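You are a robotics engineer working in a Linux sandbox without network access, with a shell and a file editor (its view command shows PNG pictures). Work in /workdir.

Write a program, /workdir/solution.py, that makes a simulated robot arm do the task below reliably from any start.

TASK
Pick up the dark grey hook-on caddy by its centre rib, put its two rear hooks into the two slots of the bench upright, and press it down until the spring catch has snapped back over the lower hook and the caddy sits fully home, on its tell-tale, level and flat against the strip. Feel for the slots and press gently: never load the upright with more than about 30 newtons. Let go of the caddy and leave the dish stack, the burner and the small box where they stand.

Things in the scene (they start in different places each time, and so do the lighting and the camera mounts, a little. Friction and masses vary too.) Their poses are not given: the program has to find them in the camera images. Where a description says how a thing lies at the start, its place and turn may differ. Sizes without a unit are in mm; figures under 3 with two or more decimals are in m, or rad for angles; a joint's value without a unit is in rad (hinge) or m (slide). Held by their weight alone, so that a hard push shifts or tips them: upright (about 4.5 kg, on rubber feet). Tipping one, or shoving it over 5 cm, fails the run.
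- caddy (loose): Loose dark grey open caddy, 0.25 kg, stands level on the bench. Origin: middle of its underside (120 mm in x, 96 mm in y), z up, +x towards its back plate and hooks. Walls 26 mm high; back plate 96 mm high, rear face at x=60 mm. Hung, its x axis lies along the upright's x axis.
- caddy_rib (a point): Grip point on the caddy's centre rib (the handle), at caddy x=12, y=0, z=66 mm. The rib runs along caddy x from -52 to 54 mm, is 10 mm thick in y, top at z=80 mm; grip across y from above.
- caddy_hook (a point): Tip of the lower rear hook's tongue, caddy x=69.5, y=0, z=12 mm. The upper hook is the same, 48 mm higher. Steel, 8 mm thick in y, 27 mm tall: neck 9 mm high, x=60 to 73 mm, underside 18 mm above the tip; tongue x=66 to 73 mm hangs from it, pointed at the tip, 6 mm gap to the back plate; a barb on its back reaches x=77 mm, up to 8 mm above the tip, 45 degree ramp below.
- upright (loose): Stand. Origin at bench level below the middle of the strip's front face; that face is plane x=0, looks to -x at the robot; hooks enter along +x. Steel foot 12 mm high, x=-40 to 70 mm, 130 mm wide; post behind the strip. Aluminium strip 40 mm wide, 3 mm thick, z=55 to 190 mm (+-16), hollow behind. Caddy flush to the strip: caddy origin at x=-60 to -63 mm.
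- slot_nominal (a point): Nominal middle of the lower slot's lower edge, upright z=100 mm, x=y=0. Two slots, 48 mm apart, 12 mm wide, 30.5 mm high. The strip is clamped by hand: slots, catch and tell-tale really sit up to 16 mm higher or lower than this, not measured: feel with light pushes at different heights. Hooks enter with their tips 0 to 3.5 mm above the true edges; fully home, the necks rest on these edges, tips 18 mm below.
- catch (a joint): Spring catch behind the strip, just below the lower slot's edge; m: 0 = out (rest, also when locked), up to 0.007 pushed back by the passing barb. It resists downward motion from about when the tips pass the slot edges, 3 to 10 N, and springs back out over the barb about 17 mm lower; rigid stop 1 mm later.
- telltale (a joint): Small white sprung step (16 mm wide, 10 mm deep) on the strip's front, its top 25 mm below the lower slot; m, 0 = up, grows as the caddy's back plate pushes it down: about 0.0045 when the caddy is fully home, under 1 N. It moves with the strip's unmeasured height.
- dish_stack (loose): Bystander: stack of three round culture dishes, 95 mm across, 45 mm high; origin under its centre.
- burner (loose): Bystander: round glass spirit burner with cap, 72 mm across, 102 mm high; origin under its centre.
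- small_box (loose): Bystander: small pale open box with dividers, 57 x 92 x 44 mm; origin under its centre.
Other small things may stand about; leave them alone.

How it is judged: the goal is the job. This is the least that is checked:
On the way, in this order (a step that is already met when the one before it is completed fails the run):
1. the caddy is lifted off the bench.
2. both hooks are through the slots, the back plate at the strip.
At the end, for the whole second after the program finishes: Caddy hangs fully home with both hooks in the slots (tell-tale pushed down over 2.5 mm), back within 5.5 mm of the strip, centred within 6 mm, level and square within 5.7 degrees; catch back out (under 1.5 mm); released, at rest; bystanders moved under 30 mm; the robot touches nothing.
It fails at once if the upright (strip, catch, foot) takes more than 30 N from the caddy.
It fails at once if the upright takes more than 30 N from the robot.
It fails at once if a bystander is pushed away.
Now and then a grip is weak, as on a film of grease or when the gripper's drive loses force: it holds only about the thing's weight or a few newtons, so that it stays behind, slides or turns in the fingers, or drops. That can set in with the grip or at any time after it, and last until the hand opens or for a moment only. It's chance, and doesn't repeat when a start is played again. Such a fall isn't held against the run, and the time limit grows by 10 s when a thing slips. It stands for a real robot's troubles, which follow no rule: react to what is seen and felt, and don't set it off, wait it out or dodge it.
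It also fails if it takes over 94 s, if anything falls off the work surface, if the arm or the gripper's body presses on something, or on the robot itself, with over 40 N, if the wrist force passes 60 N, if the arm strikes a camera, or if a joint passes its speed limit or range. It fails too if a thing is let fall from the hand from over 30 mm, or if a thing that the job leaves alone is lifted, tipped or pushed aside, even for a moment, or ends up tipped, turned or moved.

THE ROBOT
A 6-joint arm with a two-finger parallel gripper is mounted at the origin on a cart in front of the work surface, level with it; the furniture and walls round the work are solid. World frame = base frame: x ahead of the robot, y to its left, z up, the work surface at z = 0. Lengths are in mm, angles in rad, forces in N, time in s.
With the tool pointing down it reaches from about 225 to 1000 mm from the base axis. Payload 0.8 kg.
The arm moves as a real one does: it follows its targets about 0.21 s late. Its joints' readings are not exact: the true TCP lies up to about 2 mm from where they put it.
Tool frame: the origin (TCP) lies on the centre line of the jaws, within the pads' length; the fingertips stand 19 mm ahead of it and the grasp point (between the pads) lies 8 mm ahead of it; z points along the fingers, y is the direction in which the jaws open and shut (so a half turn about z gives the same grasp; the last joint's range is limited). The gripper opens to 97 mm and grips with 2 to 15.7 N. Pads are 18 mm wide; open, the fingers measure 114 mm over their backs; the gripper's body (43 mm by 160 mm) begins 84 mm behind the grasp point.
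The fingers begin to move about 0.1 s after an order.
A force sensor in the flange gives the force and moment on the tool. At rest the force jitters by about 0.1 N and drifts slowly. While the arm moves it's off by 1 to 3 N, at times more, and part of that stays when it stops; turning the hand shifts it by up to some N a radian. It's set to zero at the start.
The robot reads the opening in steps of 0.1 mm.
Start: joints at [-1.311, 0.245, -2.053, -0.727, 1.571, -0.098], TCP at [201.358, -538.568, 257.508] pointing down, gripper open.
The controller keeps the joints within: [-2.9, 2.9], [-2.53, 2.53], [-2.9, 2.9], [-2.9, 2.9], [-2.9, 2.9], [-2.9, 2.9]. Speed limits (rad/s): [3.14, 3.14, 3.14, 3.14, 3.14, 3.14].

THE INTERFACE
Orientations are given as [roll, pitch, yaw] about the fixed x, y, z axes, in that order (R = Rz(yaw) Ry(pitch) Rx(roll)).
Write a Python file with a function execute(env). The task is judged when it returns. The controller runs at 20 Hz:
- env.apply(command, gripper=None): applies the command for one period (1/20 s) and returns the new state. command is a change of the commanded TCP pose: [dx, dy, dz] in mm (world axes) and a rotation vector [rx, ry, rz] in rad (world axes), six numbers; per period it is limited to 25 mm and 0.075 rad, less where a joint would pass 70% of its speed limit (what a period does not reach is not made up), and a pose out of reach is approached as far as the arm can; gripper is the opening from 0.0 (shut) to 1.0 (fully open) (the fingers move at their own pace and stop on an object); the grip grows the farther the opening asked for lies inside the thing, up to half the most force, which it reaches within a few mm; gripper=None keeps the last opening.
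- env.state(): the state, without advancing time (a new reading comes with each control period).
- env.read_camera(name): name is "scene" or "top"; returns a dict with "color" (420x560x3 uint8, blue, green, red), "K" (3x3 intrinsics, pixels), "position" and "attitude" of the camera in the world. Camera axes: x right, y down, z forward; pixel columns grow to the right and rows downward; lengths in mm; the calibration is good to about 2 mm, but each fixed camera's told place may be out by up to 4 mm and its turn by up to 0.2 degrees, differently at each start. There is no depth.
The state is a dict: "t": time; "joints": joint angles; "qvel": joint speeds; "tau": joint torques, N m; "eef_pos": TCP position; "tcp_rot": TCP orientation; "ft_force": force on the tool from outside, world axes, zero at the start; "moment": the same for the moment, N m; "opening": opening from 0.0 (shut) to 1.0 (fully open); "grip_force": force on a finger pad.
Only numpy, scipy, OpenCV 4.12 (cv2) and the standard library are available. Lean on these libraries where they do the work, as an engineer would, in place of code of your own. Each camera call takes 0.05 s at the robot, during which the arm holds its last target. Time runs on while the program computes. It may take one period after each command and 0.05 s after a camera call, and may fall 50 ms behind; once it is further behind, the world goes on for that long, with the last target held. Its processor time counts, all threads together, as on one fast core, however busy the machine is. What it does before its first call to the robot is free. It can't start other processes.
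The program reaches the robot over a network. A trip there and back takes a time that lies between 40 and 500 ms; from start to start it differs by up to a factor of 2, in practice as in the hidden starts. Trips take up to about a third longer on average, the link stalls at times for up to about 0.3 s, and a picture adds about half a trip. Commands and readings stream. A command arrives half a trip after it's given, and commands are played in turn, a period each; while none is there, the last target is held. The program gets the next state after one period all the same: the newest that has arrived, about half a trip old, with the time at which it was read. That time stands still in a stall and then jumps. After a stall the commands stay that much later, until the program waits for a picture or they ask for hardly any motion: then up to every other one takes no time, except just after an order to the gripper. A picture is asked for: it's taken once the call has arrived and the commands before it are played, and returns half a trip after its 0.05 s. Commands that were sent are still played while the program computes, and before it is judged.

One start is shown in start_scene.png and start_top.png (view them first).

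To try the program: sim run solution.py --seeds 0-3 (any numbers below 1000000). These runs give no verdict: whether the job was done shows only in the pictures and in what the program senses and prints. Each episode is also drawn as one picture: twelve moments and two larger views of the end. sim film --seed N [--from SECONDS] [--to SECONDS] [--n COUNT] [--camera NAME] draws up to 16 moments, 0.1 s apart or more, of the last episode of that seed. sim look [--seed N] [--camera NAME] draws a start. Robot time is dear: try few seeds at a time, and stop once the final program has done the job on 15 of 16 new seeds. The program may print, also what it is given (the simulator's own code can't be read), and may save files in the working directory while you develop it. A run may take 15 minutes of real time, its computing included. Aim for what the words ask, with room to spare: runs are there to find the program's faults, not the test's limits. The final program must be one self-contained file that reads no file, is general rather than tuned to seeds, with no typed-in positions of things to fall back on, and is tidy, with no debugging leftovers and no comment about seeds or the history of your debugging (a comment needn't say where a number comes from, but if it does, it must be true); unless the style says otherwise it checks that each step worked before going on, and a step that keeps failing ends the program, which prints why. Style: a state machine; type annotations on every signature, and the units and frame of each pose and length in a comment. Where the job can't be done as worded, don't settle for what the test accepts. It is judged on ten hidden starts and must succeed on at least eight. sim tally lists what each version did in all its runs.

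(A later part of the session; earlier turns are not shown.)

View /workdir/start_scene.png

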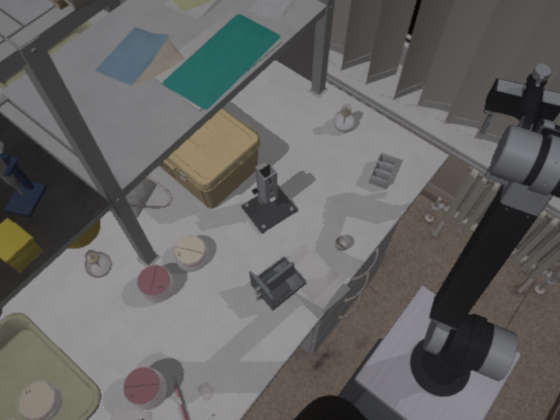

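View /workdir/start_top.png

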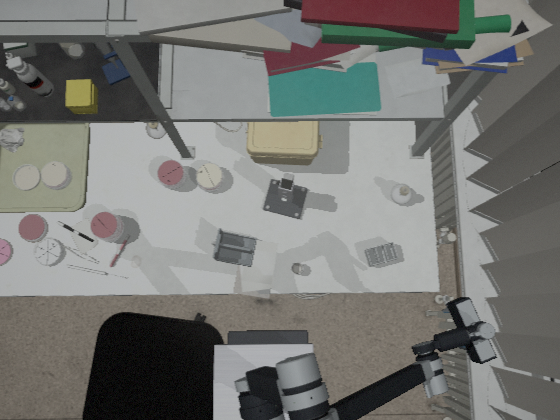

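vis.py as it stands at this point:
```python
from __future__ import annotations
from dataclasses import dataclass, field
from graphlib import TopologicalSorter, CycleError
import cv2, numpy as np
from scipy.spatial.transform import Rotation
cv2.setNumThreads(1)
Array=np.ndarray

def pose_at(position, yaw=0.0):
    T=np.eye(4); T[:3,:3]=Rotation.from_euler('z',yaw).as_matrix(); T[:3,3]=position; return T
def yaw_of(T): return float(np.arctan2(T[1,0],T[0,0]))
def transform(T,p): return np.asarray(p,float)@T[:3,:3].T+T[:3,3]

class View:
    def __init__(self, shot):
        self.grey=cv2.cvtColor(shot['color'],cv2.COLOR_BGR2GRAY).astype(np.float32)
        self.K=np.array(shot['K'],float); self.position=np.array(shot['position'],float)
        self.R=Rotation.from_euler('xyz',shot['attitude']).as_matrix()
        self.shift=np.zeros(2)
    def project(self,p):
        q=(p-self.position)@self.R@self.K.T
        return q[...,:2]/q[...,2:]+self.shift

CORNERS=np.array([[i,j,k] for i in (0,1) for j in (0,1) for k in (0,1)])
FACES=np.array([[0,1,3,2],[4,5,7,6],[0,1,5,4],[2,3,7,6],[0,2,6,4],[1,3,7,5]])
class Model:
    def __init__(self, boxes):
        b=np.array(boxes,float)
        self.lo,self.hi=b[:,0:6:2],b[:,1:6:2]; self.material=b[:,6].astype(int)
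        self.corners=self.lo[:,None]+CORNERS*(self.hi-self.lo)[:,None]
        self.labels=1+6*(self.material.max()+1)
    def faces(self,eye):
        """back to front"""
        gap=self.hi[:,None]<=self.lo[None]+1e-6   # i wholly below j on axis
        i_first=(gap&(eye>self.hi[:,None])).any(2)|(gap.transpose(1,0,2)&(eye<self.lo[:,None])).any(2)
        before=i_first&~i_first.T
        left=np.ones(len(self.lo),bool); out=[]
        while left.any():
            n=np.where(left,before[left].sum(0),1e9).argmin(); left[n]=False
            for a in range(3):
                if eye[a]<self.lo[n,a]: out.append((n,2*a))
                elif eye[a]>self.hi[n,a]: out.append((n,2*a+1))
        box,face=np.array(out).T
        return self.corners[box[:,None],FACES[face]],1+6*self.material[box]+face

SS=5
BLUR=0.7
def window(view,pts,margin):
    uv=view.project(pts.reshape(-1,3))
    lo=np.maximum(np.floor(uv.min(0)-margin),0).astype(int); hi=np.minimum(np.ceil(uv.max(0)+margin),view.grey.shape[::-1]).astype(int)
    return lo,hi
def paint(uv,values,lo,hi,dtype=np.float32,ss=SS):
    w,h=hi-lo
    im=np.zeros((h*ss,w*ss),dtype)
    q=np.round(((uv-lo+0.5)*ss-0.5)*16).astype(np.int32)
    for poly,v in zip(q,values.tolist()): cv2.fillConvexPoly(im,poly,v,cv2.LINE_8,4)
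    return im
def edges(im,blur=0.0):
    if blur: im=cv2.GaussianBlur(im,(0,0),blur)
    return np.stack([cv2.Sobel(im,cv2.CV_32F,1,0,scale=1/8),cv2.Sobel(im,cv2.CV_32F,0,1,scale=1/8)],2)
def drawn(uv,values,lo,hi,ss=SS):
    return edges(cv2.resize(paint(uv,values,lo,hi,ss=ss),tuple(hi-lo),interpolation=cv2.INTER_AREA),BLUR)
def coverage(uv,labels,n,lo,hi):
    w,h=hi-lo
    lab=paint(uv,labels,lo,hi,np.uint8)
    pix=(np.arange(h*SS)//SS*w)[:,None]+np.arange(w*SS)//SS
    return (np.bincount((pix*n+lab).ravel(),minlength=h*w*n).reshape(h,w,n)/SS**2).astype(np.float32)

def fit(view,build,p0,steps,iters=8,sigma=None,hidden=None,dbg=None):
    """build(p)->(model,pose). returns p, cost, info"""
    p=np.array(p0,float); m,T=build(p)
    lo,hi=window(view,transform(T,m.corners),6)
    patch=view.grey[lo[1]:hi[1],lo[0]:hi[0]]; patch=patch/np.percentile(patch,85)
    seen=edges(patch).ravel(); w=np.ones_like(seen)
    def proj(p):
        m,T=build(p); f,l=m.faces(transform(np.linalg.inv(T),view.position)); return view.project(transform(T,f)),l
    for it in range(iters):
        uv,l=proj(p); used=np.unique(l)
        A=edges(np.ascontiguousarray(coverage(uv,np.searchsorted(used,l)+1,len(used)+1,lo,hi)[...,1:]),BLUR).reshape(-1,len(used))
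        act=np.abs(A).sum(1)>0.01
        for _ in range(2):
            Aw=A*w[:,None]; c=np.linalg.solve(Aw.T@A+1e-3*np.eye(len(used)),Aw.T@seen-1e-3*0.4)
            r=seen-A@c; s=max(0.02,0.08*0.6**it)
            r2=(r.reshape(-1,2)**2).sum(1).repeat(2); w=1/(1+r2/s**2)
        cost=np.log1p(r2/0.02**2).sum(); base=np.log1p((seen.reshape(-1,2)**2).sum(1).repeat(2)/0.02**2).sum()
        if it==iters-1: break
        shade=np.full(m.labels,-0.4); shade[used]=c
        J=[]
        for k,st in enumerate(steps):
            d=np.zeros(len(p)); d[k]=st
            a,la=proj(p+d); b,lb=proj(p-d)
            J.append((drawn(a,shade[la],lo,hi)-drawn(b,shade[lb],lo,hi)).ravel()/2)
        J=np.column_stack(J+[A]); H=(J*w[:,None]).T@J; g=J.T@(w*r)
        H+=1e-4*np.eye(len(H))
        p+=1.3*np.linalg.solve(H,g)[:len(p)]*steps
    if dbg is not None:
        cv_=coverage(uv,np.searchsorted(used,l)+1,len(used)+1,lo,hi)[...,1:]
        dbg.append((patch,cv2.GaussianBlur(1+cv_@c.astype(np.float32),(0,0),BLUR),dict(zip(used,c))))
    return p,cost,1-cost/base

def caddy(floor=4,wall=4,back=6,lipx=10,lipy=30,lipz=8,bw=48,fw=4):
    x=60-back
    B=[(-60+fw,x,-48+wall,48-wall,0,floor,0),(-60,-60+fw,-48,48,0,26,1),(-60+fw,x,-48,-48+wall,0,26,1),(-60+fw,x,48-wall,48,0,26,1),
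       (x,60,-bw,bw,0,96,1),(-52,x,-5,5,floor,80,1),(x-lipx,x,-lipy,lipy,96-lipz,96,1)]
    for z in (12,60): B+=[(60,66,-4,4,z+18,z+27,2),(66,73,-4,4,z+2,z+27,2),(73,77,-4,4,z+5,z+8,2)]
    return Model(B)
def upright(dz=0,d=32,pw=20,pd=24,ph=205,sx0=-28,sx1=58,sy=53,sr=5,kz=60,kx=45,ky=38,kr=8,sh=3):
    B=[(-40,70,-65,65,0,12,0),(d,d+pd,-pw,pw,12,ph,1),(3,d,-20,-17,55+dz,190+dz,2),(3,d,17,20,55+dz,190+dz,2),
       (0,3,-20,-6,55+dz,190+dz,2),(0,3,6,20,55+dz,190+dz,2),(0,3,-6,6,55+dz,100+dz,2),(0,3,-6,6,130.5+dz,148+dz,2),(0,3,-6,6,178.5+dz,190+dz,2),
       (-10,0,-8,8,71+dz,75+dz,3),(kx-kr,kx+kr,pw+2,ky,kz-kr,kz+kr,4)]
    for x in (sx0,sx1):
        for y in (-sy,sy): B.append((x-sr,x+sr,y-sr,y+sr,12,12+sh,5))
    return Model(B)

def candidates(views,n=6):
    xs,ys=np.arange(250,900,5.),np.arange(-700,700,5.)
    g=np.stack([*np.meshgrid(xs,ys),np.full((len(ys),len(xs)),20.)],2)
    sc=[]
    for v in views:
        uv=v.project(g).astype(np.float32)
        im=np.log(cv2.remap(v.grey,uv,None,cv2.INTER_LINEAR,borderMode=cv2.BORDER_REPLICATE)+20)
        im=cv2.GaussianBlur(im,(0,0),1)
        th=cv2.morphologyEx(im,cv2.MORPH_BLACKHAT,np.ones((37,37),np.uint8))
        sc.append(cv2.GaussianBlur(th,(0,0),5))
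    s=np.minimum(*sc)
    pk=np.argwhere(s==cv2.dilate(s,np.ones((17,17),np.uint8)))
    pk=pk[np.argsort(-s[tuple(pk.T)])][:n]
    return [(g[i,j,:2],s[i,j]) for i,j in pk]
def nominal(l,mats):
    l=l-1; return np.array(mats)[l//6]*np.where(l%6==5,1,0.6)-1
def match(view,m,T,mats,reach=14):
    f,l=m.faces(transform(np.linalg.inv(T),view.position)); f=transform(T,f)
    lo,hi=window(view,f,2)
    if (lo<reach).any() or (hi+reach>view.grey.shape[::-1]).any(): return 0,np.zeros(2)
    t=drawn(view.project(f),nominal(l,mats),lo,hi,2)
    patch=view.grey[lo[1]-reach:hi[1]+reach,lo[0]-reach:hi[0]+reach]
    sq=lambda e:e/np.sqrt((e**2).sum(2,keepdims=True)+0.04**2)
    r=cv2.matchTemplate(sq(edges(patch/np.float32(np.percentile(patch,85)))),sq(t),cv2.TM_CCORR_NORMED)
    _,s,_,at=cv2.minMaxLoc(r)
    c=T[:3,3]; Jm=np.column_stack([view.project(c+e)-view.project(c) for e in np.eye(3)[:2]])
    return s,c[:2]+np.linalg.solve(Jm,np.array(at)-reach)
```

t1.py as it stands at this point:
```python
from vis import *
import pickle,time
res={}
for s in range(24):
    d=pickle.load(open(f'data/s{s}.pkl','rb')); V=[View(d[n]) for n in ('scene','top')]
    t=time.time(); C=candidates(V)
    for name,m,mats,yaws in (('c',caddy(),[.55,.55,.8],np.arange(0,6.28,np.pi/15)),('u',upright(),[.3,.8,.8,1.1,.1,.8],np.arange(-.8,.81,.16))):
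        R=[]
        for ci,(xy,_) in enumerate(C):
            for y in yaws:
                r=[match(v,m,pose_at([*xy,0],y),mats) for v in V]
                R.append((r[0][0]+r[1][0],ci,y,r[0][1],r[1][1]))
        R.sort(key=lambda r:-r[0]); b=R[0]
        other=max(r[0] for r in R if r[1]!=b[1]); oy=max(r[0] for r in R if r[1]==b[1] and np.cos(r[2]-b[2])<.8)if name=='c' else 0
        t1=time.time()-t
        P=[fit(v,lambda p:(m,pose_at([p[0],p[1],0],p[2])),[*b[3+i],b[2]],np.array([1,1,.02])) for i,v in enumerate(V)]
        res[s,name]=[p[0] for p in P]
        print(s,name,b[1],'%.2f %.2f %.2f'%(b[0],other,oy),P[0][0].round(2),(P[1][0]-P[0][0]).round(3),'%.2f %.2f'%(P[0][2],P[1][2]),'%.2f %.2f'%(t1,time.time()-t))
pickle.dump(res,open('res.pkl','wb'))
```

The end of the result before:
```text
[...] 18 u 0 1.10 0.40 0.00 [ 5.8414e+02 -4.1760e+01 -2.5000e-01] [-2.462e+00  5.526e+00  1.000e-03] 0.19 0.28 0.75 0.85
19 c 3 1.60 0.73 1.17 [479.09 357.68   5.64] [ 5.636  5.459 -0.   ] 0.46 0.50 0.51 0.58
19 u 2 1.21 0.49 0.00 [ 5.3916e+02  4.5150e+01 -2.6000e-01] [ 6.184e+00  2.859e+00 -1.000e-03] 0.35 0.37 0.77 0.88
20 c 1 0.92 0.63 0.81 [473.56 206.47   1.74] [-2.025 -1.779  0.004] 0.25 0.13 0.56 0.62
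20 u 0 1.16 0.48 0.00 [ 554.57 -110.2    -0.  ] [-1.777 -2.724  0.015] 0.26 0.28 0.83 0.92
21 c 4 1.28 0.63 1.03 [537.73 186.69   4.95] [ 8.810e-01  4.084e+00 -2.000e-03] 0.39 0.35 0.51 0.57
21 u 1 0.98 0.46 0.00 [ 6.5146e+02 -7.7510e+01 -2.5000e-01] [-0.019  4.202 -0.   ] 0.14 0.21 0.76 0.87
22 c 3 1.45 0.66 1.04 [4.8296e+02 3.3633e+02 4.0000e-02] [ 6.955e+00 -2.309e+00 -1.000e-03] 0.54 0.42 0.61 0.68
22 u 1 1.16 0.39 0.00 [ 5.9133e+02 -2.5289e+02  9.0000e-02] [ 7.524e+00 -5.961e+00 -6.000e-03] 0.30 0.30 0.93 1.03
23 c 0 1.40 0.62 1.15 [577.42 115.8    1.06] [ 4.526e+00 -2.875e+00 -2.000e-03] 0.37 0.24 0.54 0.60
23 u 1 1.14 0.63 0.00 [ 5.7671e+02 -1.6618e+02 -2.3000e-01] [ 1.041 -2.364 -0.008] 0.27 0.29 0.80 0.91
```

```bash
cd /workdir; export OMP_NUM_THREADS=1 OPENBLAS_NUM_THREADS=1; python3 - <<'E'
s=open('vis.py').read()
a=s.index("        th=cv2.morph"); b=s.index("    pk=np.argwhere")
s=s[:a]+"""        around=cv2.morphologyEx(im,cv2.MORPH_CLOSE,np.ones((37,37),np.uint8))
        th=np.clip((around-im)/0.25,0,1)
        sc.append(th)
    dark=np.minimum(*sc)
    s=cv2.GaussianBlur(dark,(0,0),6)-cv2.GaussianBlur(dark,(0,0),16)
"""+s[b:]
open('vis.py','w').write(s)
E
sed -i '1a np.set_printoptions(suppress=True)' t1.py; python3 t1.py | cut -c1-100 | grep -v xx; cat > t2.py <<'E'
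from vis import *
import pickle
res=pickle.load(open('res.pkl','rb'))
rows=[]
for name,m,ss in (('c',caddy(),(4,8,5,16)),('u',upright(),(0,4,6,9))):
  for i,n in enumerate(('scene','top')):
    row=[]
    for s in ss:
        v=View(pickle.load(open(f'data/s{s}.pkl','rb'))[n]); D=[]
        fit(v,lambda p:(m,pose_at([p[0],p[1],0],p[2])),res[s,name][i],np.array([1,1,.02]),dbg=D)
        for a in D[0][:2]:
            z=np.ones((80,76)); a=a[:80,:76]; z[:a.shape[0],:a.shape[1]]=a; row.append(z)
    rows.append(np.hstack(row[:4]));rows.append(np.hstack(row[4:]))
for k in (0,1): cv2.imwrite(f'z{k}.png',cv2.resize(np.clip(np.vstack(rows[4*k:4*k+4]),0,1.1)*230,None,fx=5,fy=5,interpolation=cv2.INTER_CUBIC))
E
python3 t2.py
```

View /workdir/z0.png

View /workdir/z1.png

```text
0 c 1 1.18 0.71 0.86 [476.56 343.39   3.47] [ 8.352 -3.394 -0.002] 0.50 0.27 0.54 0.62
0 u 0 1.32 0.42 0.00 [ 605.54 -239.24   -0.29] [ 9.762 -0.4   -0.001] 0.24 0.29 0.84 0.95
1 c 0 1.14 0.69 0.92 [485.59 202.24   4.3 ] [-5.778  1.513  0.011] 0.38 0.29 0.50 0.57
1 u 3 1.06 0.56 0.00 [ 620.09 -127.31    0.26] [-4.455 -0.339  0.002] 0.25 0.26 0.78 0.88
2 c 2 0.94 0.69 0.78 [496.49 230.35   3.88] [ 6.096 -5.025 -0.01 ] 0.34 0.17 0.50 0.56
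2 u 0 1.21 0.52 0.00 [ 519.53 -210.61   -0.25] [ 3.557 -5.951 -0.003] 0.20 0.34 0.77 0.89
3 c 0 1.12 0.63 0.93 [466.41 271.75   3.89] [-3.268 -3.234 -0.004] 0.54 0.46 0.49 0.55
3 u 1 1.13 0.53 0.00 [ 636.46 -208.51    0.04] [-2.502 -0.332  0.011] 0.19 0.28 0.74 0.85
4 c 1 1.57 0.62 1.10 [464.15 355.89   6.08] [-1.034  0.034 -0.012] 0.47 0.41 0.50 0.58
4 u 0 1.17 0.45 0.00 [ 590.4  -104.33   -0.25] [-7.39   2.406 -0.007] 0.24 0.30 0.78 0.90
5 c 3 1.59 0.77 1.20 [409.26 292.58   2.32] [-3.226 -0.128 -0.002] 0.43 0.47 0.51 0.58
5 u 0 1.18 0.46 0.00 [533.36  -2.21  -0.13] [-3.705 -3.282 -0.003] 0.24 0.35 0.79 0.92
6 c 2 1.53 0.66 1.06 [497.35 137.16   2.51] [-2.758 -1.868 -0.004] 0.50 0.42 0.52 0.58
6 u 0 1.14 0.42 0.00 [ 551.09 -154.16   -0.07] [-2.395 -0.377 -0.005] 0.27 0.36 0.78 0.88
7 c 0 1.58 0.62 1.18 [490.19 252.44   1.49] [5.937 0.241 0.006] 0.56 0.39 0.53 0.61
7 u 4 1.07 0.52 0.00 [633.87 -34.5   -0.17] [ 8.045 -3.508  0.002] 0.24 0.23 0.82 0.94
8 c 0 1.21 0.65 0.98 [449.24 173.81   0.51] [-6.44  -0.236 -0.003] 0.59 0.33 0.51 0.58
8 u 1 1.29 0.48 0.00 [615.78   0.76   0.18] [-8.709  1.867 -0.005] 0.25 0.24 0.79 0.91
9 c 2 1.36 0.71 0.96 [556.32 269.46   2.37] [ 7.435 -3.492 -0.006] 0.33 0.32 0.49 0.56
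9 u 0 1.29 0.44 0.00 [ 550.95 -176.61    0.17] [ 7.262 -1.091 -0.002] 0.26 0.26 0.77 0.87
10 c 4 1.14 0.63 1.03 [409.01 181.1    0.73] [ 0.108 -0.241  0.002] 0.40 0.50 0.53 0.60
10 u 0 1.27 0.55 0.00 [ 616.64 -115.85   -0.22] [-0.561 -0.675  0.003] 0.23 0.33 0.79 0.89
11 c 2 1.34 0.72 0.89 [436.94 230.32   3.14] [-1.574  0.179 -0.005] 0.32 0.33 0.53 0.60
11 u 4 1.24 0.51 0.00 [ 511.04 -116.99   -0.29] [-0.725 -2.438  0.005] 0.23 0.33 0.82 0.94
12 c 1 1.29 0.64 0.99 [493.42 318.32   0.13] [1.197 4.793 0.003] 0.51 0.40 0.54 0.61
12 u 0 1.22 0.40 0.00 [546.26  40.6   -0.2 ] [0.674 2.187 0.001] 0.33 0.35 0.81 0.93
13 c 4 1.40 0.69 1.14 [413.75 157.79   0.87] [ 3.7   -0.244 -0.002] 0.43 0.39 0.50 0.57
13 u 0 1.28 0.57 0.00 [539.97  13.86  -0.15] [ 5.348 -3.173  0.008] 0.26 0.39 0.77 0.87
14 c 1 1.50 0.63 1.12 [546.16 356.13   1.92] [-4.296  0.987 -0.001] 0.46 0.39 0.46 0.52
14 u 0 1.31 0.44 0.00 [570.83 -54.48   0.22] [-4.935  1.943 -0.004] 0.30 0.32 0.70 0.80
15 c 1 1.51 0.69 1.06 [517.79 202.09   0.6 ] [-0.911  2.934  0.003] 0.45 0.40 0.48 0.54
15 u 0 1.14 0.47 0.00 [580.15  18.84  -0.27] [-0.876  2.569 -0.001] 0.22 0.31 0.74 0.86
16 c 2 1.49 0.70 1.12 [415.72 325.03   5.62] [-3.663 -8.229  0.001] 0.43 0.45 0.49 0.56
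16 u 0 1.15 0.49 0.00 [551.79  -5.07  -0.09] [-2.861 -8.16   0.002] 0.24 0.28 0.76 0.87
17 c 3 1.33 0.77 0.98 [444.56 132.25   5.71] [-6.562 -0.442 -0.006] 0.44 0.31 0.46 0.52
17 u 1 1.10 0.45 0.00 [ 659.71 -256.3    -0.09] [-5.476 -2.722 -0.002] 0.24 0.27 0.72 0.81
18 c 1 1.22 0.71 0.89 [507.5  242.2    5.75] [0.565 4.283 0.005] 0.56 0.39 0.48 0.54
18 u 0 1.13 0.47 0.00 [584.28 -41.93  -0.26] [0.37  5.084 0.007] 0.18 0.28 0.72 0.83
19 c 1 1.61 0.72 1.16 [479.08 357.69   5.64] [ 5.616  5.496 -0.   ] 0.46 0.50 0.52 0.60
19 u 0 1.21 0.49 0.00 [539.13  45.12  -0.26] [6.165 2.866 0.001] 0.36 0.37 0.78 0.90
20 c 2 0.96 0.67 0.82 [473.51 206.3    1.74] [-1.882 -1.276  0.002] 0.24 0.13 0.54 0.61
20 u 1 1.35 0.49 0.00 [ 554.19 -109.7     0.  ] [-1.387 -3.099  0.008] 0.27 0.28 0.82 0.92
21 c 0 1.28 0.63 1.04 [537.79 186.48   4.96] [ 0.823  4.309 -0.003] 0.39 0.35 0.51 0.58
21 u 4 1.01 0.48 0.00 [651.44 -76.15  -0.25] [ 0.007  2.873 -0.002] 0.15 0.20 0.76 0.88
22 c 1 1.45 0.65 1.05 [482.98 336.32   0.05] [ 6.953 -2.295 -0.002] 0.54 0.42 0.51 0.59
22 u 0 1.17 0.43 0.00 [ 592.  -252.4    0.1] [ 6.839 -6.498 -0.013] 0.31 0.30 0.79 0.89
23 c 0 1.42 0.60 1.17 [577.44 115.79   1.06] [ 4.472 -2.846 -0.003] 0.38 0.24 0.52 0.59
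23 u 3 1.13 0.60 0.00 [ 576.69 -166.21   -0.23] [ 0.949 -2.263 -0.007] 0.27 0.29 0.79 0.90
[ WARN:0@0.971] global loadsave.cpp:1063 imwrite_ Unsupported depth image for selected encoder is fallbacked to CV_8U.
```

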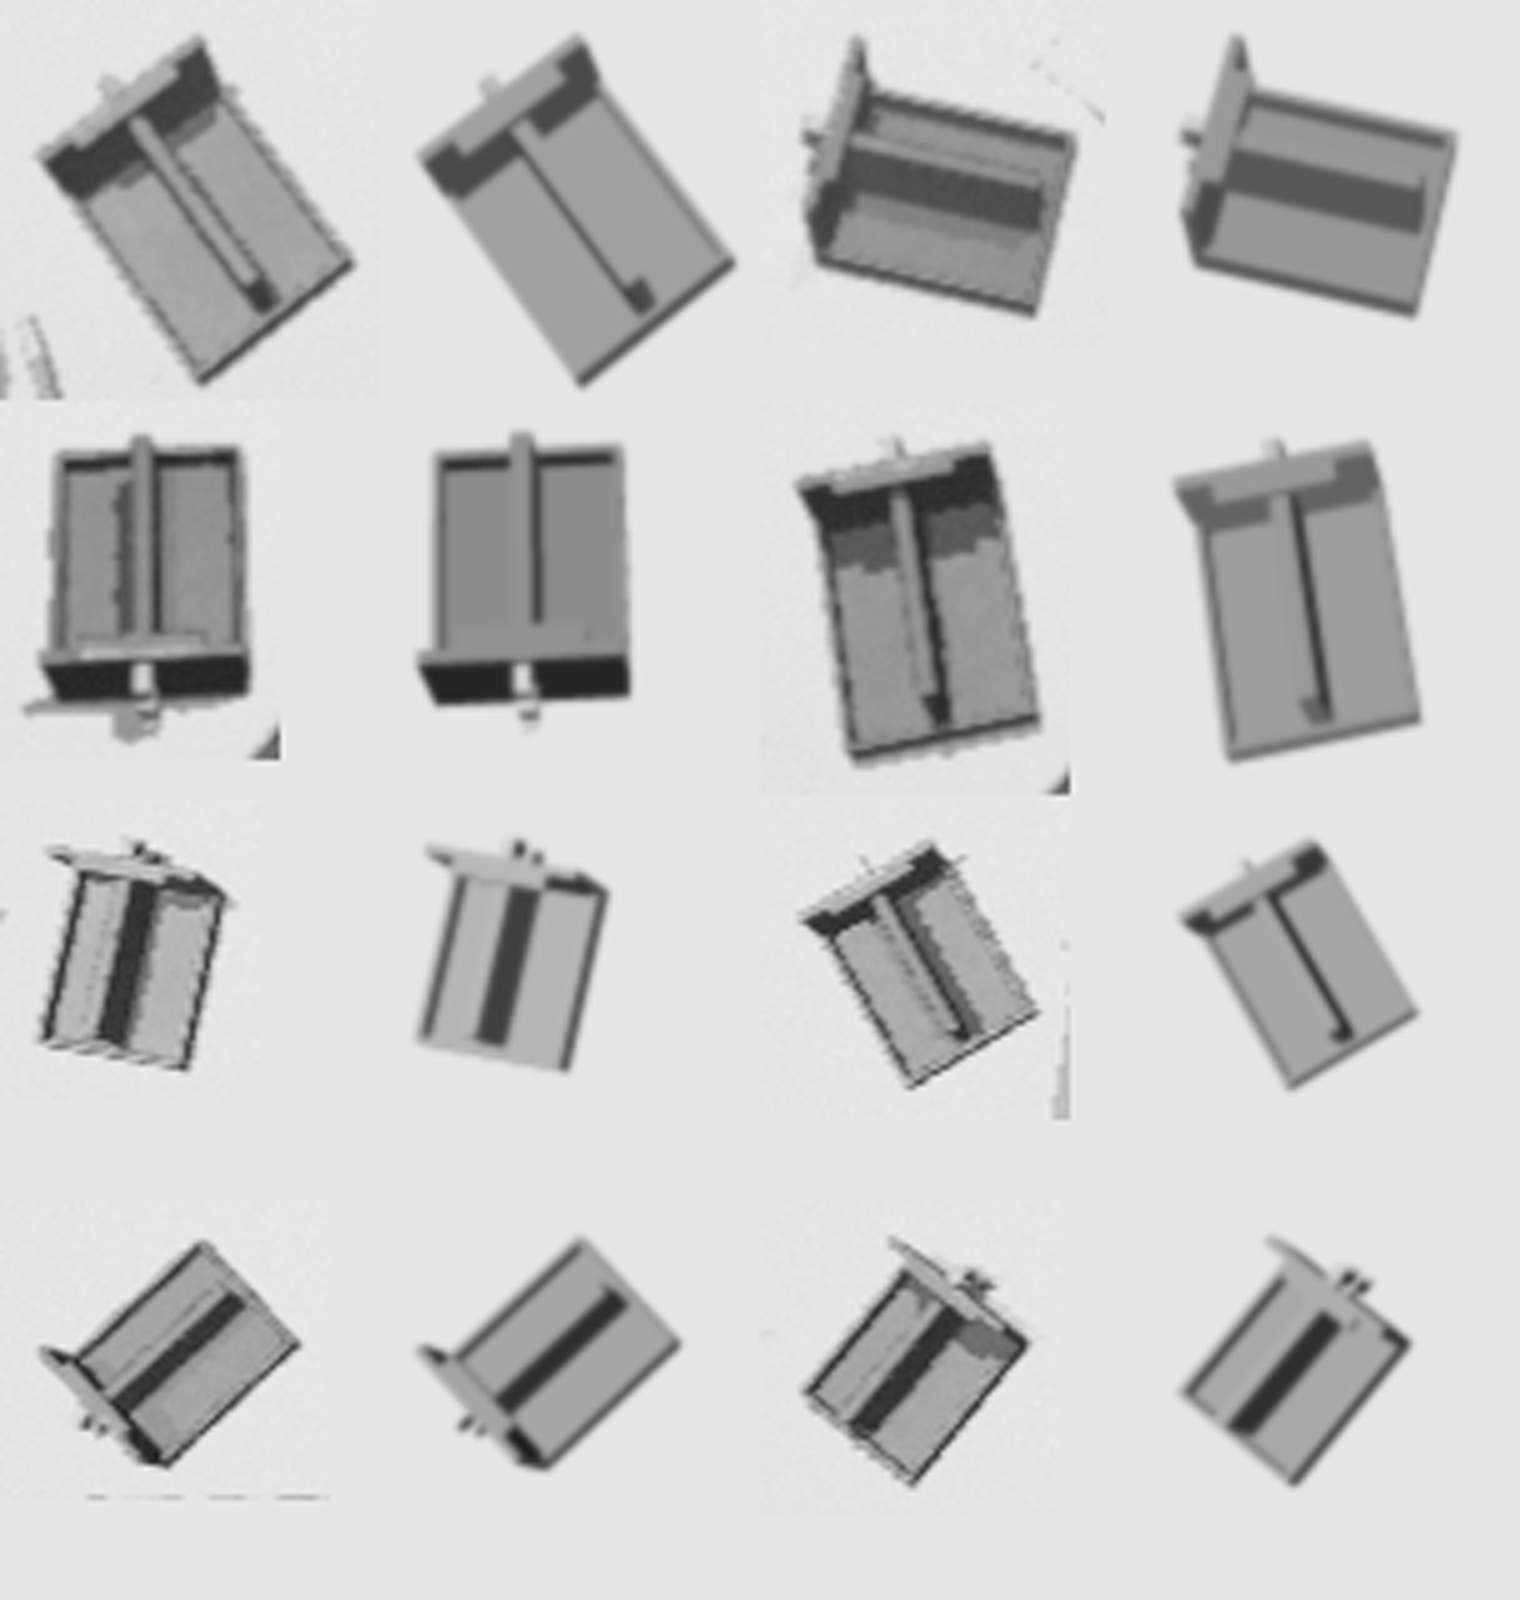

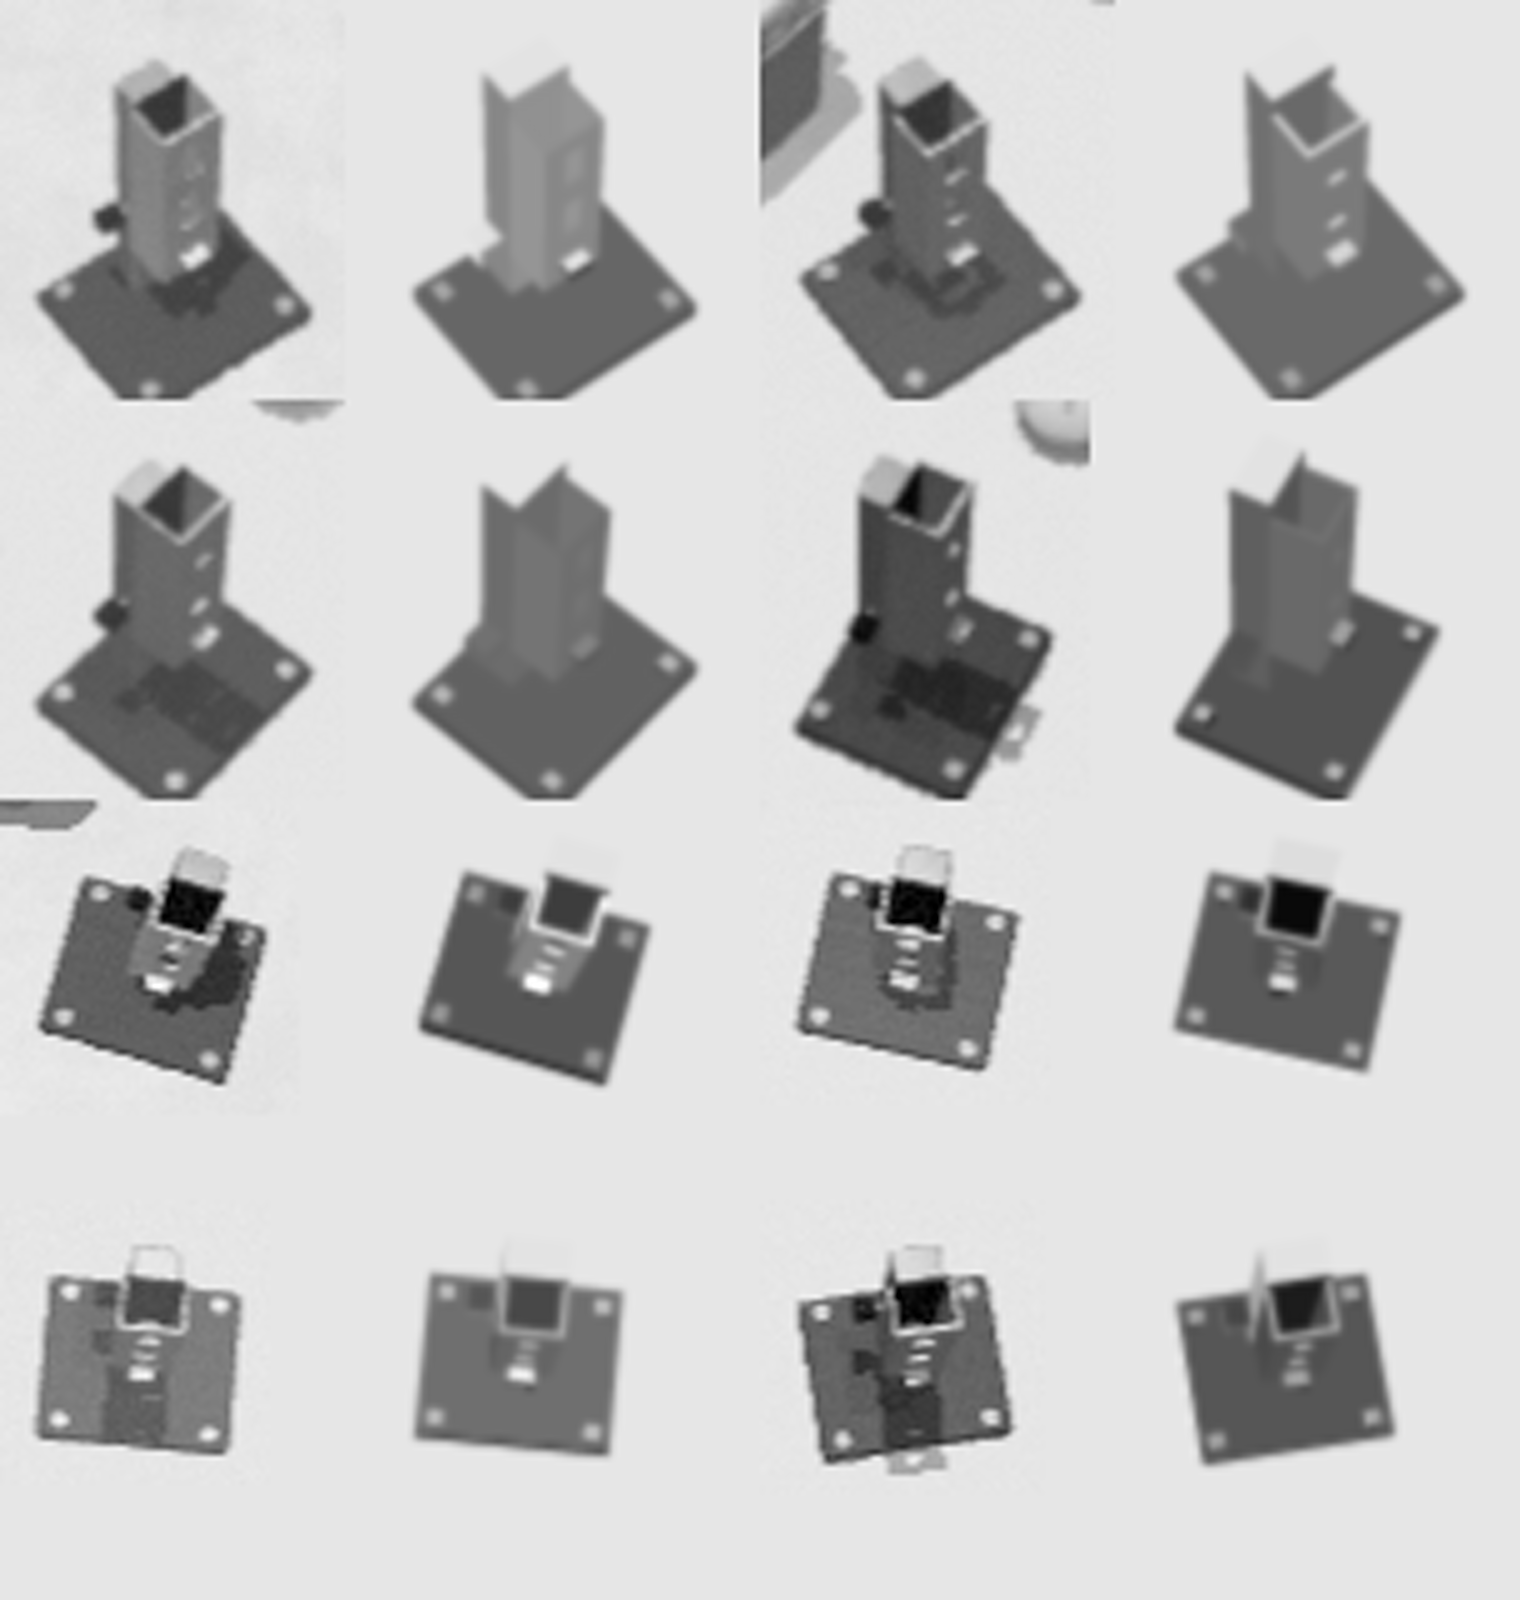

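```bash
cd /workdir; export OMP_NUM_THREADS=1 OPENBLAS_NUM_THREADS=1; sed -i 's/(d,d+pd,-pw,pw,12,ph,1)/(d,d+pd,-pw,pw,12,ph+dz,1)/; s/def upright(.*/def upright(dz=0,d=32,pw=15,pd=22,ph=190,sx0=-28,sx1=58,sy=53,sr=5,kz=85,kx=43,ky=35,kr=7,sh=2,tt=4):/; s/71+dz,75+dz/75-tt+dz,75+dz/; s/lipx=10/lipx=6/' vis.py; cat > t3.py <<'E'
import vis
from vis import *
import pickle,inspect
np.set_printoptions(suppress=True,linewidth=200,precision=1)
res=pickle.load(open('res.pkl','rb'))
for name,fn in (('c',caddy),('u',upright)):
  sig=inspect.signature(fn).parameters; names=list(sig); g0=[sig[n].default for n in names]; print(names)
  for i,n in enumerate(('scene','top')):
    G=[];B=[]
    for s in range(24):
        v=View(pickle.load(open(f'data/s{s}.pkl','rb'))[n]); p=res[s,name][i]; g=list(g0); vis.BLUR=(.7,.45)[i]
        if name=='u':
            r=min((fit(v,lambda p:(fn(p[3]),pose_at([p[0],p[1],0],p[2])),[*p,z],np.array([1,1,.02,1.5])) for z in (-12,-4,4,12)),key=lambda r:-r[2])
            p=r[0][:3]; g[0]=r[0][3]
        q,_,e=fit(v,lambda p:(fn(*p[3:]),pose_at([p[0],p[1],0],p[2])),[*p,*g],np.array([1,1,.02]+[1]*len(g)),iters=8)
        G.append(q[3:])
        if name=='u': print(s,n,r[0][3].round(1),q[3:],round(e,2))
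        c=[]
        for vis.BLUR in (.2,.35,.5,.65,.8,.95): c.append(fit(v,lambda p:(fn(*p[3:]),pose_at([p[0],p[1],0],p[2])),q,[],iters=1)[1])
        B.append(int(np.argmin(c)))
    print(name,n,np.median(G,0),np.std(G,0),B)
E
python3 t3.py
```

```text
['floor', 'wall', 'back', 'lipx', 'lipy', 'lipz', 'bw', 'fw']
c scene [ 0.4  4.1  6.1  5.8 29.4 11.4 46.8  3.5] [2.9 0.7 0.7 1.  1.7 6.9 0.5 0.9] [3, 4, 3, 3, 3, 3, 3, 3, 3, 4, 4, 3, 3, 4, 3, 4, 4, 3, 3, 3, 3, 3, 3, 3]
c top [-0.   4.1  5.9  5.7 29.2 13.6 47.   3.7] [5.3 1.  0.8 0.7 1.1 5.  0.6 2.5] [2, 2, 3, 2, 2, 2, 2, 2, 2, 3, 2, 2, 2, 2, 2, 2, 2, 2, 2, 1, 2, 1, 2, 2]
['dz', 'd', 'pw', 'pd', 'ph', 'sx0', 'sx1', 'sy', 'sr', 'kz', 'kx', 'ky', 'kr', 'sh', 'tt']
0 scene 7.3 [ 12.9  28.   17.1  17.3 195.3 -31.2  56.6  49.9   5.1  90.6  42.1  32.7   5.2   8.7   1. ] 0.59
1 scene 0.3 [  2.1  29.7  13.9  21.5 201.7 -29.7  59.   51.5   6.6  73.6  44.1  28.6   5.3  17.9   4.6] 0.46
2 scene 8.0 [  7.8  29.4  15.6  21.2 196.3 -28.2  59.   49.8   4.8  78.4  45.9  33.1   5.7   8.    2.1] 0.56
3 scene -12.6 [ -8.9  29.5  15.6  21.6 198.2 -29.2  58.2  49.9   4.9  88.1  41.1  40.1   1.6   9.8  -1.6] 0.45
4 scene 2.5 [  4.2  27.5  16.3  19.8 199.5 -31.   57.5  50.1   5.2  75.9  45.   30.    6.1   7.2  -6.1] 0.5
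5 scene -8.1 [ -7.9  30.8  16.2  18.  195.2 -29.7  57.5  49.7   5.   84.1  42.9  34.7   2.2  12.1   0.2] 0.54
6 scene 13.5 [ 13.7  33.2  18.7  15.3 189.3 -28.8  59.8  49.9   4.9  90.7  43.1  37.9   6.1   1.1  -0.1] 0.6
7 scene 0.3 [  0.2  33.4  17.6  11.5 196.4 -27.5  61.6  49.8   5.2  77.4  44.2  32.7   5.2  10.3  11.2] 0.37
8 scene 7.8 [  7.7  31.7  17.7  17.3 192.4 -29.   59.9  50.1   4.8  82.5  44.2  31.9   6.    0.4   0.1] 0.48
9 scene 5.1 [  6.1  32.   16.4  19.2 191.4 -28.2  60.9  50.1   5.2  78.2  45.   30.3   5.4   1.1   3.5] 0.48
10 scene 7.8 [  6.9  29.7  15.1  20.7 198.2 -29.4  60.7  50.1   5.   75.4  47.9  30.5   5.9  12.6  -1.1] 0.53
11 scene -5.9 [ -7.7  31.1  18.3  15.7 195.1 -28.3  59.   50.3   5.2  72.7  43.   33.9   5.    7.4   2. ] 0.42
12 scene 1.7 [  1.3  29.2  15.7  20.3 205.5 -28.7  58.5  50.2   5.1  71.2  46.9  31.3   5.2  10.1  21.2] 0.58
13 scene -7.0 [ -7.4  26.8  15.1  24.1 205.9 -29.   58.   50.1   5.   71.5  43.7  33.5   4.6  11.   -3.7] 0.55
14 scene 5.0 [  8.7  31.3  15.   19.8 193.5 -29.1  58.7  49.8   4.8  80.5  44.7  36.2   5.7   9.   -2.5] 0.58
15 scene 1.0 [  1.1  25.5  16.1  19.5 203.1 -30.3  58.   49.6   5.3  71.4  45.8  31.6   5.4   3.4  -3.1] 0.46
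16 scene 1.7 [  2.   28.8  16.1  19.9 198.2 -29.2  59.5  50.    5.3  73.7  45.2  30.7   5.5   1.   -7. ] 0.49
17 scene -1.7 [ -2.7  28.5  15.3  22.  202.2 -31.4  58.1  51.8   6.6  69.6  45.5  29.6   5.4  14.5  -2.2] 0.5
18 scene 11.2 [ 12.5  30.1  17.   15.2 194.  -29.9  58.6  49.9   4.6  84.5  41.5  33.5   8.4   4.1  -4.3] 0.49
19 scene 1.6 [  1.   26.5  15.3  23.  208.3 -29.4  57.4  49.6   5.   64.5  48.9  30.1   5.8  12.4  -7.3] 0.59
20 scene 2.3 [  1.9  27.6  14.8  23.5 202.1 -29.1  59.4  49.9   5.1  70.6  46.   28.1   5.7   9.2   2. ] 0.54
21 scene 4.1 [  4.8  27.5  17.   19.4 197.3 -32.1  56.2  50.    4.9  82.7  42.6  32.3   4.5   7.7   0.2] 0.28
22 scene 5.6 [  4.9  30.3  16.   20.  199.5 -31.3  55.9  52.9   4.9  78.6  43.7  31.3   5.8  18.3  -1.5] 0.59
23 scene 2.7 [  2.1  29.6  16.5  20.2 196.3 -29.   59.2  50.2   4.2  78.9  43.1  32.5   5.8   3.4  -3.4] 0.42
u scene [  2.1  29.6  16.1  19.9 197.7 -29.2  58.6  50.    5.   77.8  44.2  32.1   5.5   8.8  -0.6] [6.3 2.  1.1 2.9 4.7 1.1 1.4 0.7 0.5 6.7 1.9 2.7 1.3 5.  5.9] [3, 3, 3, 3, 3, 3, 3, 3, 3, 3, 3, 4, 3, 3, 3, 3, 3, 3, 3, 3, 3, 3, 3, 4]
0 top 6.9 [  6.8  27.9  17.3  19.8 206.  -30.9  57.1  50.2   4.7  72.2  46.8  31.1   5.6   7.2   5.5] 0.5
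1 top 5.5 [  5.4  27.6  15.6  18.1 214.1 -29.5  58.2  49.7   4.8  72.3  44.2  34.3   6.6  15.5   3.3] 0.4
2 top 11.0 [  9.7  30.9  16.8  22.  197.7 -27.2  61.2  50.6   4.8  74.8  46.8  33.1   6.1  -1.2   2.4] 0.49
3 top -5.8 [ -6.9  28.6  14.6  24.8 207.8 -28.8  59.7  49.9   5.1  86.8  37.7  36.6   7.9   5.5   9.4] 0.45
4 top 13.7 [ 13.6  32.   17.   22.2 191.4 -27.9  59.6  49.7   5.   79.2  39.   23.4  13.2   5.2  -0.9] 0.5
5 top -4.2 [ -6.3  30.8  14.6  22.5 212.  -28.4  59.7  50.1   4.9  81.7  43.   37.1   8.2   3.4   3.7] 0.51
6 top 15.0 [ 14.2  31.1  16.6  20.4 198.  -29.4  58.6  50.4   4.7  86.   44.2  33.8   5.7   5.6   2.1] 0.54
7 top -0.3 [ -2.2  32.3  15.5  19.9 200.1 -28.5  59.4  50.3   4.9  79.2  41.7  33.3   7.4   8.3   0.4] 0.36
8 top 9.6 [  9.4  30.7  17.5  20.8 196.1 -30.8  56.8  50.1   5.   82.4  43.9  34.1   5.4   7.9  15.6] 0.48
9 top 13.5 [ 14.1  28.   15.7  19.6 209.3 -28.9  59.   49.8   4.9  75.2  46.3  31.8   6.4   9.8   4.3] 0.48
10 top 7.7 [  6.5  32.9  15.5  21.1 192.4 -27.5  60.7  50.4   4.8  89.8  40.8  33.7   7.8   1.    4.7] 0.49
11 top 5.2 [  5.1  31.4  15.5  23.2 198.7 -27.6  59.8  49.9   4.9  81.2  42.   33.1   6.1   4.6   1.6] 0.43
12 top 2.3 [ -0.3  30.7  15.3  18.9 209.1 -28.1  59.9  50.    5.   79.7  41.8  29.1   6.1   3.2   1.8] 0.52
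13 top -6.8 [ -9.3  31.7  13.5  20.8 209.5 -29.2  59.2  50.3   4.8  83.6  41.2  29.3   9.3   6.    7.6] 0.56
14 top 13.5 [ 13.2  30.3  16.5  21.4 198.3 -29.6  58.4  49.8   4.9  85.8  43.5  33.7   6.4  10.8   1.9] 0.51
15 top 2.6 [  1.3  29.6  15.3  18.2 207.6 -30.2  57.4  49.9   4.8  86.6  40.1  32.5   9.2   6.9  -1. ] 0.54
16 top 2.6 [  2.1  31.1  16.8  22.1 196.8 -29.6  58.3  50.2   4.7  83.9  41.9  35.2   5.3   4.5  11.5] 0.45
17 top 3.2 [  2.7  28.6  15.1  21.7 213.4 -27.1  61.1  49.9   5.   92.   41.3  36.2   6.1   6.2   4.1] 0.47
18 top 10.2 [ 10.2  28.2  16.2  19.1 206.3 -31.3  56.5  49.7   5.4  75.2  40.6  31.6  12.9   5.8  19. ] 0.46
19 top 5.2 [ -0.2  30.7  14.7  20.6 211.7 -28.8  59.2  49.7   4.9  81.1  40.3  31.9   9.1   7.2   5.4] 0.57
20 top 7.3 [  7.   30.6  15.8  22.8 195.9 -29.3  59.1  50.3   5.   83.6  43.2  33.3   7.    6.6   1.4] 0.43
21 top 1.1 [  0.6  33.5  15.4  19.3 191.7 -29.3  58.8  50.8   4.7  83.5  44.1  34.4   5.5   1.9   1.9] 0.33
22 top 5.6 [  5.1  29.7  16.   18.9 207.4 -28.6  59.6  50.2   4.9  72.8  45.7  30.7   6.5   7.    2.8] 0.52
23 top 11.6 [ 13.2  31.2  16.6  21.4 194.1 -27.2  60.9  50.2   4.6  82.   42.2  33.1   9.    4.9   5.7] 0.45
u top [  5.3  30.7  15.7  20.8 203.1 -28.9  59.2  50.1   4.9  81.9  42.1  33.2   6.5   5.9   3.5] [6.7 1.6 0.9 1.7 7.3 1.2 1.3 0.3 0.2 5.3 2.3 2.8 2.1 3.3 4.8] [2, 2, 2, 2, 1, 2, 2, 1, 2, 2, 2, 2, 2, 2, 2, 2, 2, 2, 2, 2, 2, 2, 2, 2]
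```

```bash
cd /workdir; export OMP_NUM_THREADS=1 OPENBLAS_NUM_THREADS=1; sed -i 's/12,ph+dz,1/12,ph,1/; s/def upright(.*/def upright(dz=0,d=30,pw=16,pd=21,ph=206,sx0=-28,sx1=58,sy=50,sr=5,kz=80,kx=44,ky=32,kr=6,sh=3,tt=4):/; s/def caddy(.*/def caddy(floor=3,wall=4,back=6,lipx=6,lipy=30,lipz=14,bw=48,fw=4):/' vis.py; python3 t3.py
```

```text
['floor', 'wall', 'back', 'lipx', 'lipy', 'lipz', 'bw', 'fw']
c scene [ 0.3  4.2  6.1  5.9 29.5 14.  46.8  3.5] [3.1 0.7 0.7 0.9 1.5 7.3 0.5 1. ] [3, 4, 3, 3, 3, 3, 3, 3, 3, 4, 4, 3, 3, 4, 3, 4, 4, 3, 3, 3, 3, 3, 3, 3]
c top [-0.2  4.2  6.   5.6 29.2 16.7 46.9  3.8] [5.  1.  0.9 0.7 1.  4.3 0.6 2.3] [2, 2, 2, 2, 2, 2, 2, 2, 2, 3, 2, 2, 2, 2, 2, 2, 2, 2, 2, 2, 2, 1, 2, 2]
['dz', 'd', 'pw', 'pd', 'ph', 'sx0', 'sx1', 'sy', 'sr', 'kz', 'kx', 'ky', 'kr', 'sh', 'tt']
0 scene 9.4 [ 14.9  29.8  17.3  17.2 209.6 -29.5  57.4  49.9   4.9  91.7  44.1  32.6   5.2  10.5  -8.3] 0.65
1 scene 1.6 [  2.2  29.   14.1  22.  204.4 -29.5  57.7  49.4   4.7  74.4  43.7  29.    5.1  14.3   4.1] 0.47
2 scene 8.0 [  7.7  29.5  15.6  21.3 203.9 -28.1  59.   49.9   4.8  76.3  45.   28.7   7.2   7.8   1.7] 0.56
3 scene -8.8 [ -7.3  30.4  14.9  20.9 202.6 -29.4  57.6  49.8   4.8  63.7  45.7  29.4   5.5  11.5  -2.4] 0.5
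4 scene 8.3 [ 10.   29.7  16.1  19.9 206.1 -29.4  57.7  50.    4.9  78.   47.7  29.8   5.8  12.2  -6.4] 0.53
5 scene -8.4 [ -8.1  30.6  15.5  19.2 205.4 -29.6  57.2  49.8   5.1  82.1  38.6  35.7   5.1  12.4   3.5] 0.58
6 scene 13.1 [ 14.2  31.5  20.5  15.1 207.7 -28.8  60.   49.9   4.8  95.9  41.1  39.6   6.2   2.3   1.2] 0.59
7 scene 0.5 [  0.2  30.4  16.4  16.9 204.2 -28.1  58.4  49.7   4.8  74.7  45.7  32.1   5.1  11.6  11.8] 0.36
8 scene 9.1 [ 16.3  30.8  18.4  17.3 210.1 -29.   58.9  49.9   4.8  94.   43.2  32.4   6.1  10.3  -1. ] 0.56
9 scene 6.9 [  5.6  31.5  16.2  19.3 197.  -28.5  60.6  50.    5.4  77.7  44.4  29.9   5.7   0.4   3.4] 0.47
10 scene 6.4 [  7.2  27.7  15.9  21.4 208.1 -29.6  60.4  50.1   5.   78.1  46.4  31.3   5.9  12.7   0.3] 0.53
11 scene -8.1 [ -8.2  31.5  16.7  17.8 200.6 -28.3  59.2  50.2   5.2  66.6  45.6  32.6   4.9   7.4   5.3] 0.42
12 scene 0.9 [  0.9  29.7  15.7  20.  206.1 -28.8  58.4  50.1   5.1  68.3  47.9  30.8   5.3  10.2  14.8] 0.57
13 scene -7.3 [ -7.5  29.4  15.6  21.  205.2 -29.   58.1  49.9   5.1  65.1  46.   32.1   5.1  11.   -8.4] 0.55
14 scene 7.7 [ 10.   30.9  15.2  19.8 204.  -29.2  58.4  49.8   4.8  83.   44.3  36.9   5.6  10.6   1.9] 0.57
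15 scene 2.0 [  1.8  23.9  15.9  19.9 207.6 -31.2  57.   49.6   5.2  74.2  44.5  31.5   5.3   6.2  -4. ] 0.45
16 scene 9.1 [ 11.2  28.8  16.   19.9 209.  -28.9  58.4  49.7   5.1  82.9  45.4  30.6   5.5  11.7   3.1] 0.57
17 scene -2.1 [ -2.9  29.6  15.3  20.9 203.6 -29.1  60.5  49.8   5.5  69.6  45.4  29.7   5.2  10.1   0.4] 0.53
18 scene 11.2 [ 20.   30.   17.1  15.3 213.7 -29.4  58.   49.7   4.9  91.6  41.7  33.3   8.4  10.4  -2.8] 0.6
19 scene 1.0 [  1.   27.1  15.6  21.7 211.  -29.3  57.5  49.6   5.   66.3  48.3  30.5   5.7  12.6  -2.4] 0.59
20 scene 2.1 [  2.   27.7  14.9  23.3 204.  -29.2  59.2  49.9   4.9  71.7  45.7  28.8   5.3   9.7   1.6] 0.54
21 scene 4.8 [  5.   25.3  16.7  21.8 206.2 -32.2  56.1  49.9   4.9  81.5  43.2  31.9   4.6   8.2  -0. ] 0.28
22 scene 4.9 [  4.9  30.3  15.9  20.1 204.2 -29.6  58.1  49.6   4.8  79.   43.8  31.4   5.7  11.9   9.7] 0.6
23 scene 5.4 [  9.5  30.4  16.9  19.6 204.6 -28.1  58.8  50.    4.9  87.9  42.9  34.2   5.5   8.1  -1.6] 0.43
u scene [  4.9  29.7  15.9  19.9 205.3 -29.2  58.4  49.9   4.9  77.9  44.7  31.5   5.5  10.4   0.8] [7.8 1.8 1.3 2.1 3.4 0.9 1.1 0.2 0.2 9.2 2.1 2.6 0.8 3.2 5.5] [3, 3, 3, 3, 3, 3, 3, 3, 3, 3, 3, 4, 3, 3, 3, 3, 3, 3, 3, 3, 3, 3, 3, 3]
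0 top 7.5 [  6.8  27.1  17.2  19.8 216.  -30.8  57.2  50.2   4.8  59.3  50.3  31.2   5.6   6.6   6.9] 0.5
1 top 3.6 [  4.8  27.1  15.5  18.7 220.8 -29.6  58.   49.7   4.8  63.1  46.2  30.    6.6  15.7   6.2] 0.41
2 top 9.0 [ 10.2  29.4  17.6  21.9 214.7 -26.4  62.4  50.5   4.9  75.   47.1  31.8   6.4  -6.1   2.6] 0.5
3 top -8.3 [ -7.1  29.3  14.6  22.3 208.  -29.   59.4  49.9   5.1  72.   41.4  32.5   8.    6.4   8.3] 0.45
4 top 11.0 [ 14.2  30.   16.3  22.1 214.1 -27.7  59.9  49.7   5.1  84.3  45.4  32.9   6.2   4.4   0.1] 0.51
5 top -6.0 [ -6.   29.1  15.2  21.6 218.2 -28.5  59.5  50.1   4.9  82.1  41.5  34.5   6.5   4.3   4.3] 0.52
6 top 12.0 [ 13.9  31.1  16.6  20.4 211.3 -29.6  58.3  50.3   4.7  76.8  43.8  34.4   7.6   6.2   6.2] 0.54
7 top -3.8 [ -2.2  30.1  15.4  18.1 207.7 -29.1  58.6  50.2   4.8  76.6  36.   34.8   8.8  11.5  -1.3] 0.34
8 top 9.5 [  9.4  28.8  17.   21.  212.5 -30.   57.9  50.2   5.   79.   44.8  34.2   5.4   3.1  11.6] 0.48
9 top 10.5 [ 13.5  28.   15.7  19.9 222.9 -28.8  59.2  49.8   4.9  76.6  46.1  32.    6.4   8.5   7.5] 0.49
10 top 5.7 [  6.8  31.4  15.7  21.1 205.1 -28.1  59.9  50.4   4.7  80.   42.5  34.1   6.8   4.8  12. ] 0.5
11 top 2.9 [  4.7  30.9  15.5  22.9 207.7 -28.4  59.1  49.5   5.   77.   42.9  33.4   6.1   8.    2.1] 0.43
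12 top -1.1 [  0.4  29.1  15.7  20.3 217.7 -28.4  59.4  49.9   4.9  80.2  47.5  33.5   5.5   6.4   1.7] 0.52
13 top -9.6 [ -9.3  30.1  14.2  21.2 210.6 -29.3  59.   50.2   4.8  78.3  45.8  31.8   4.    7.4   2.9] 0.56
14 top 11.5 [ 13.   30.3  16.5  21.3 211.5 -29.6  58.3  49.8   4.9  83.4  44.2  30.    5.9  11.2  -0.7] 0.51
15 top 0.6 [  1.   28.5  15.5  19.9 213.8 -30.5  57.   49.9   4.8  74.6  39.5  33.   10.1   8.7  15.6] 0.55
16 top 2.6 [  2.7  28.1  16.7  22.  213.3 -29.5  58.5  50.2   4.8  72.4  40.6  35.9   5.8   3.6   4. ] 0.46
17 top -2.3 [ -3.5  27.3  15.1  21.8 214.6 -29.   59.   49.9   4.9  74.3  43.3  32.9   6.    7.6   1.1] 0.48
18 top 10.5 [ 10.3  25.7  16.   18.7 228.2 -31.4  56.4  49.6   5.3  80.3  38.4  30.2  12.6   6.5   9.9] 0.47
19 top -3.1 [ -0.7  30.5  15.   20.4 212.3 -28.6  59.4  49.7   5.   80.4  45.7  32.    3.8   5.3   8.7] 0.57
20 top 5.5 [  7.3  28.8  15.8  22.7 212.  -29.9  58.4  49.7   5.2  76.6  44.7  32.1   6.8  12.3   1.1] 0.42
21 top 1.0 [  0.8  31.6  15.8  19.2 199.7 -29.5  58.9  50.8   4.7  80.3  39.6  35.    2.9   2.1   7.7] 0.33
22 top 2.2 [  3.9  29.7  16.1  18.6 212.4 -28.5  59.7  50.2   5.   71.7  45.8  31.1   6.5   5.7   2.7] 0.52
23 top 10.4 [ 13.5  31.2  16.8  21.4 207.8 -27.   61.1  50.4   4.7  79.3  46.4  33.3   6.2   3.4   7.9] 0.45
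u top [  4.7  29.3  15.8  21.1 212.5 -29.1  59.   50.    4.9  76.9  44.4  32.9   6.3   6.4   5.2] [6.9 1.5 0.8 1.3 5.8 1.1 1.2 0.3 0.2 5.7 3.2 1.6 1.9 4.1 4.3] [2, 2, 2, 2, 2, 2, 2, 1, 2, 2, 2, 2, 2, 2, 2, 2, 2, 1, 2, 2, 2, 2, 2, 2]
```

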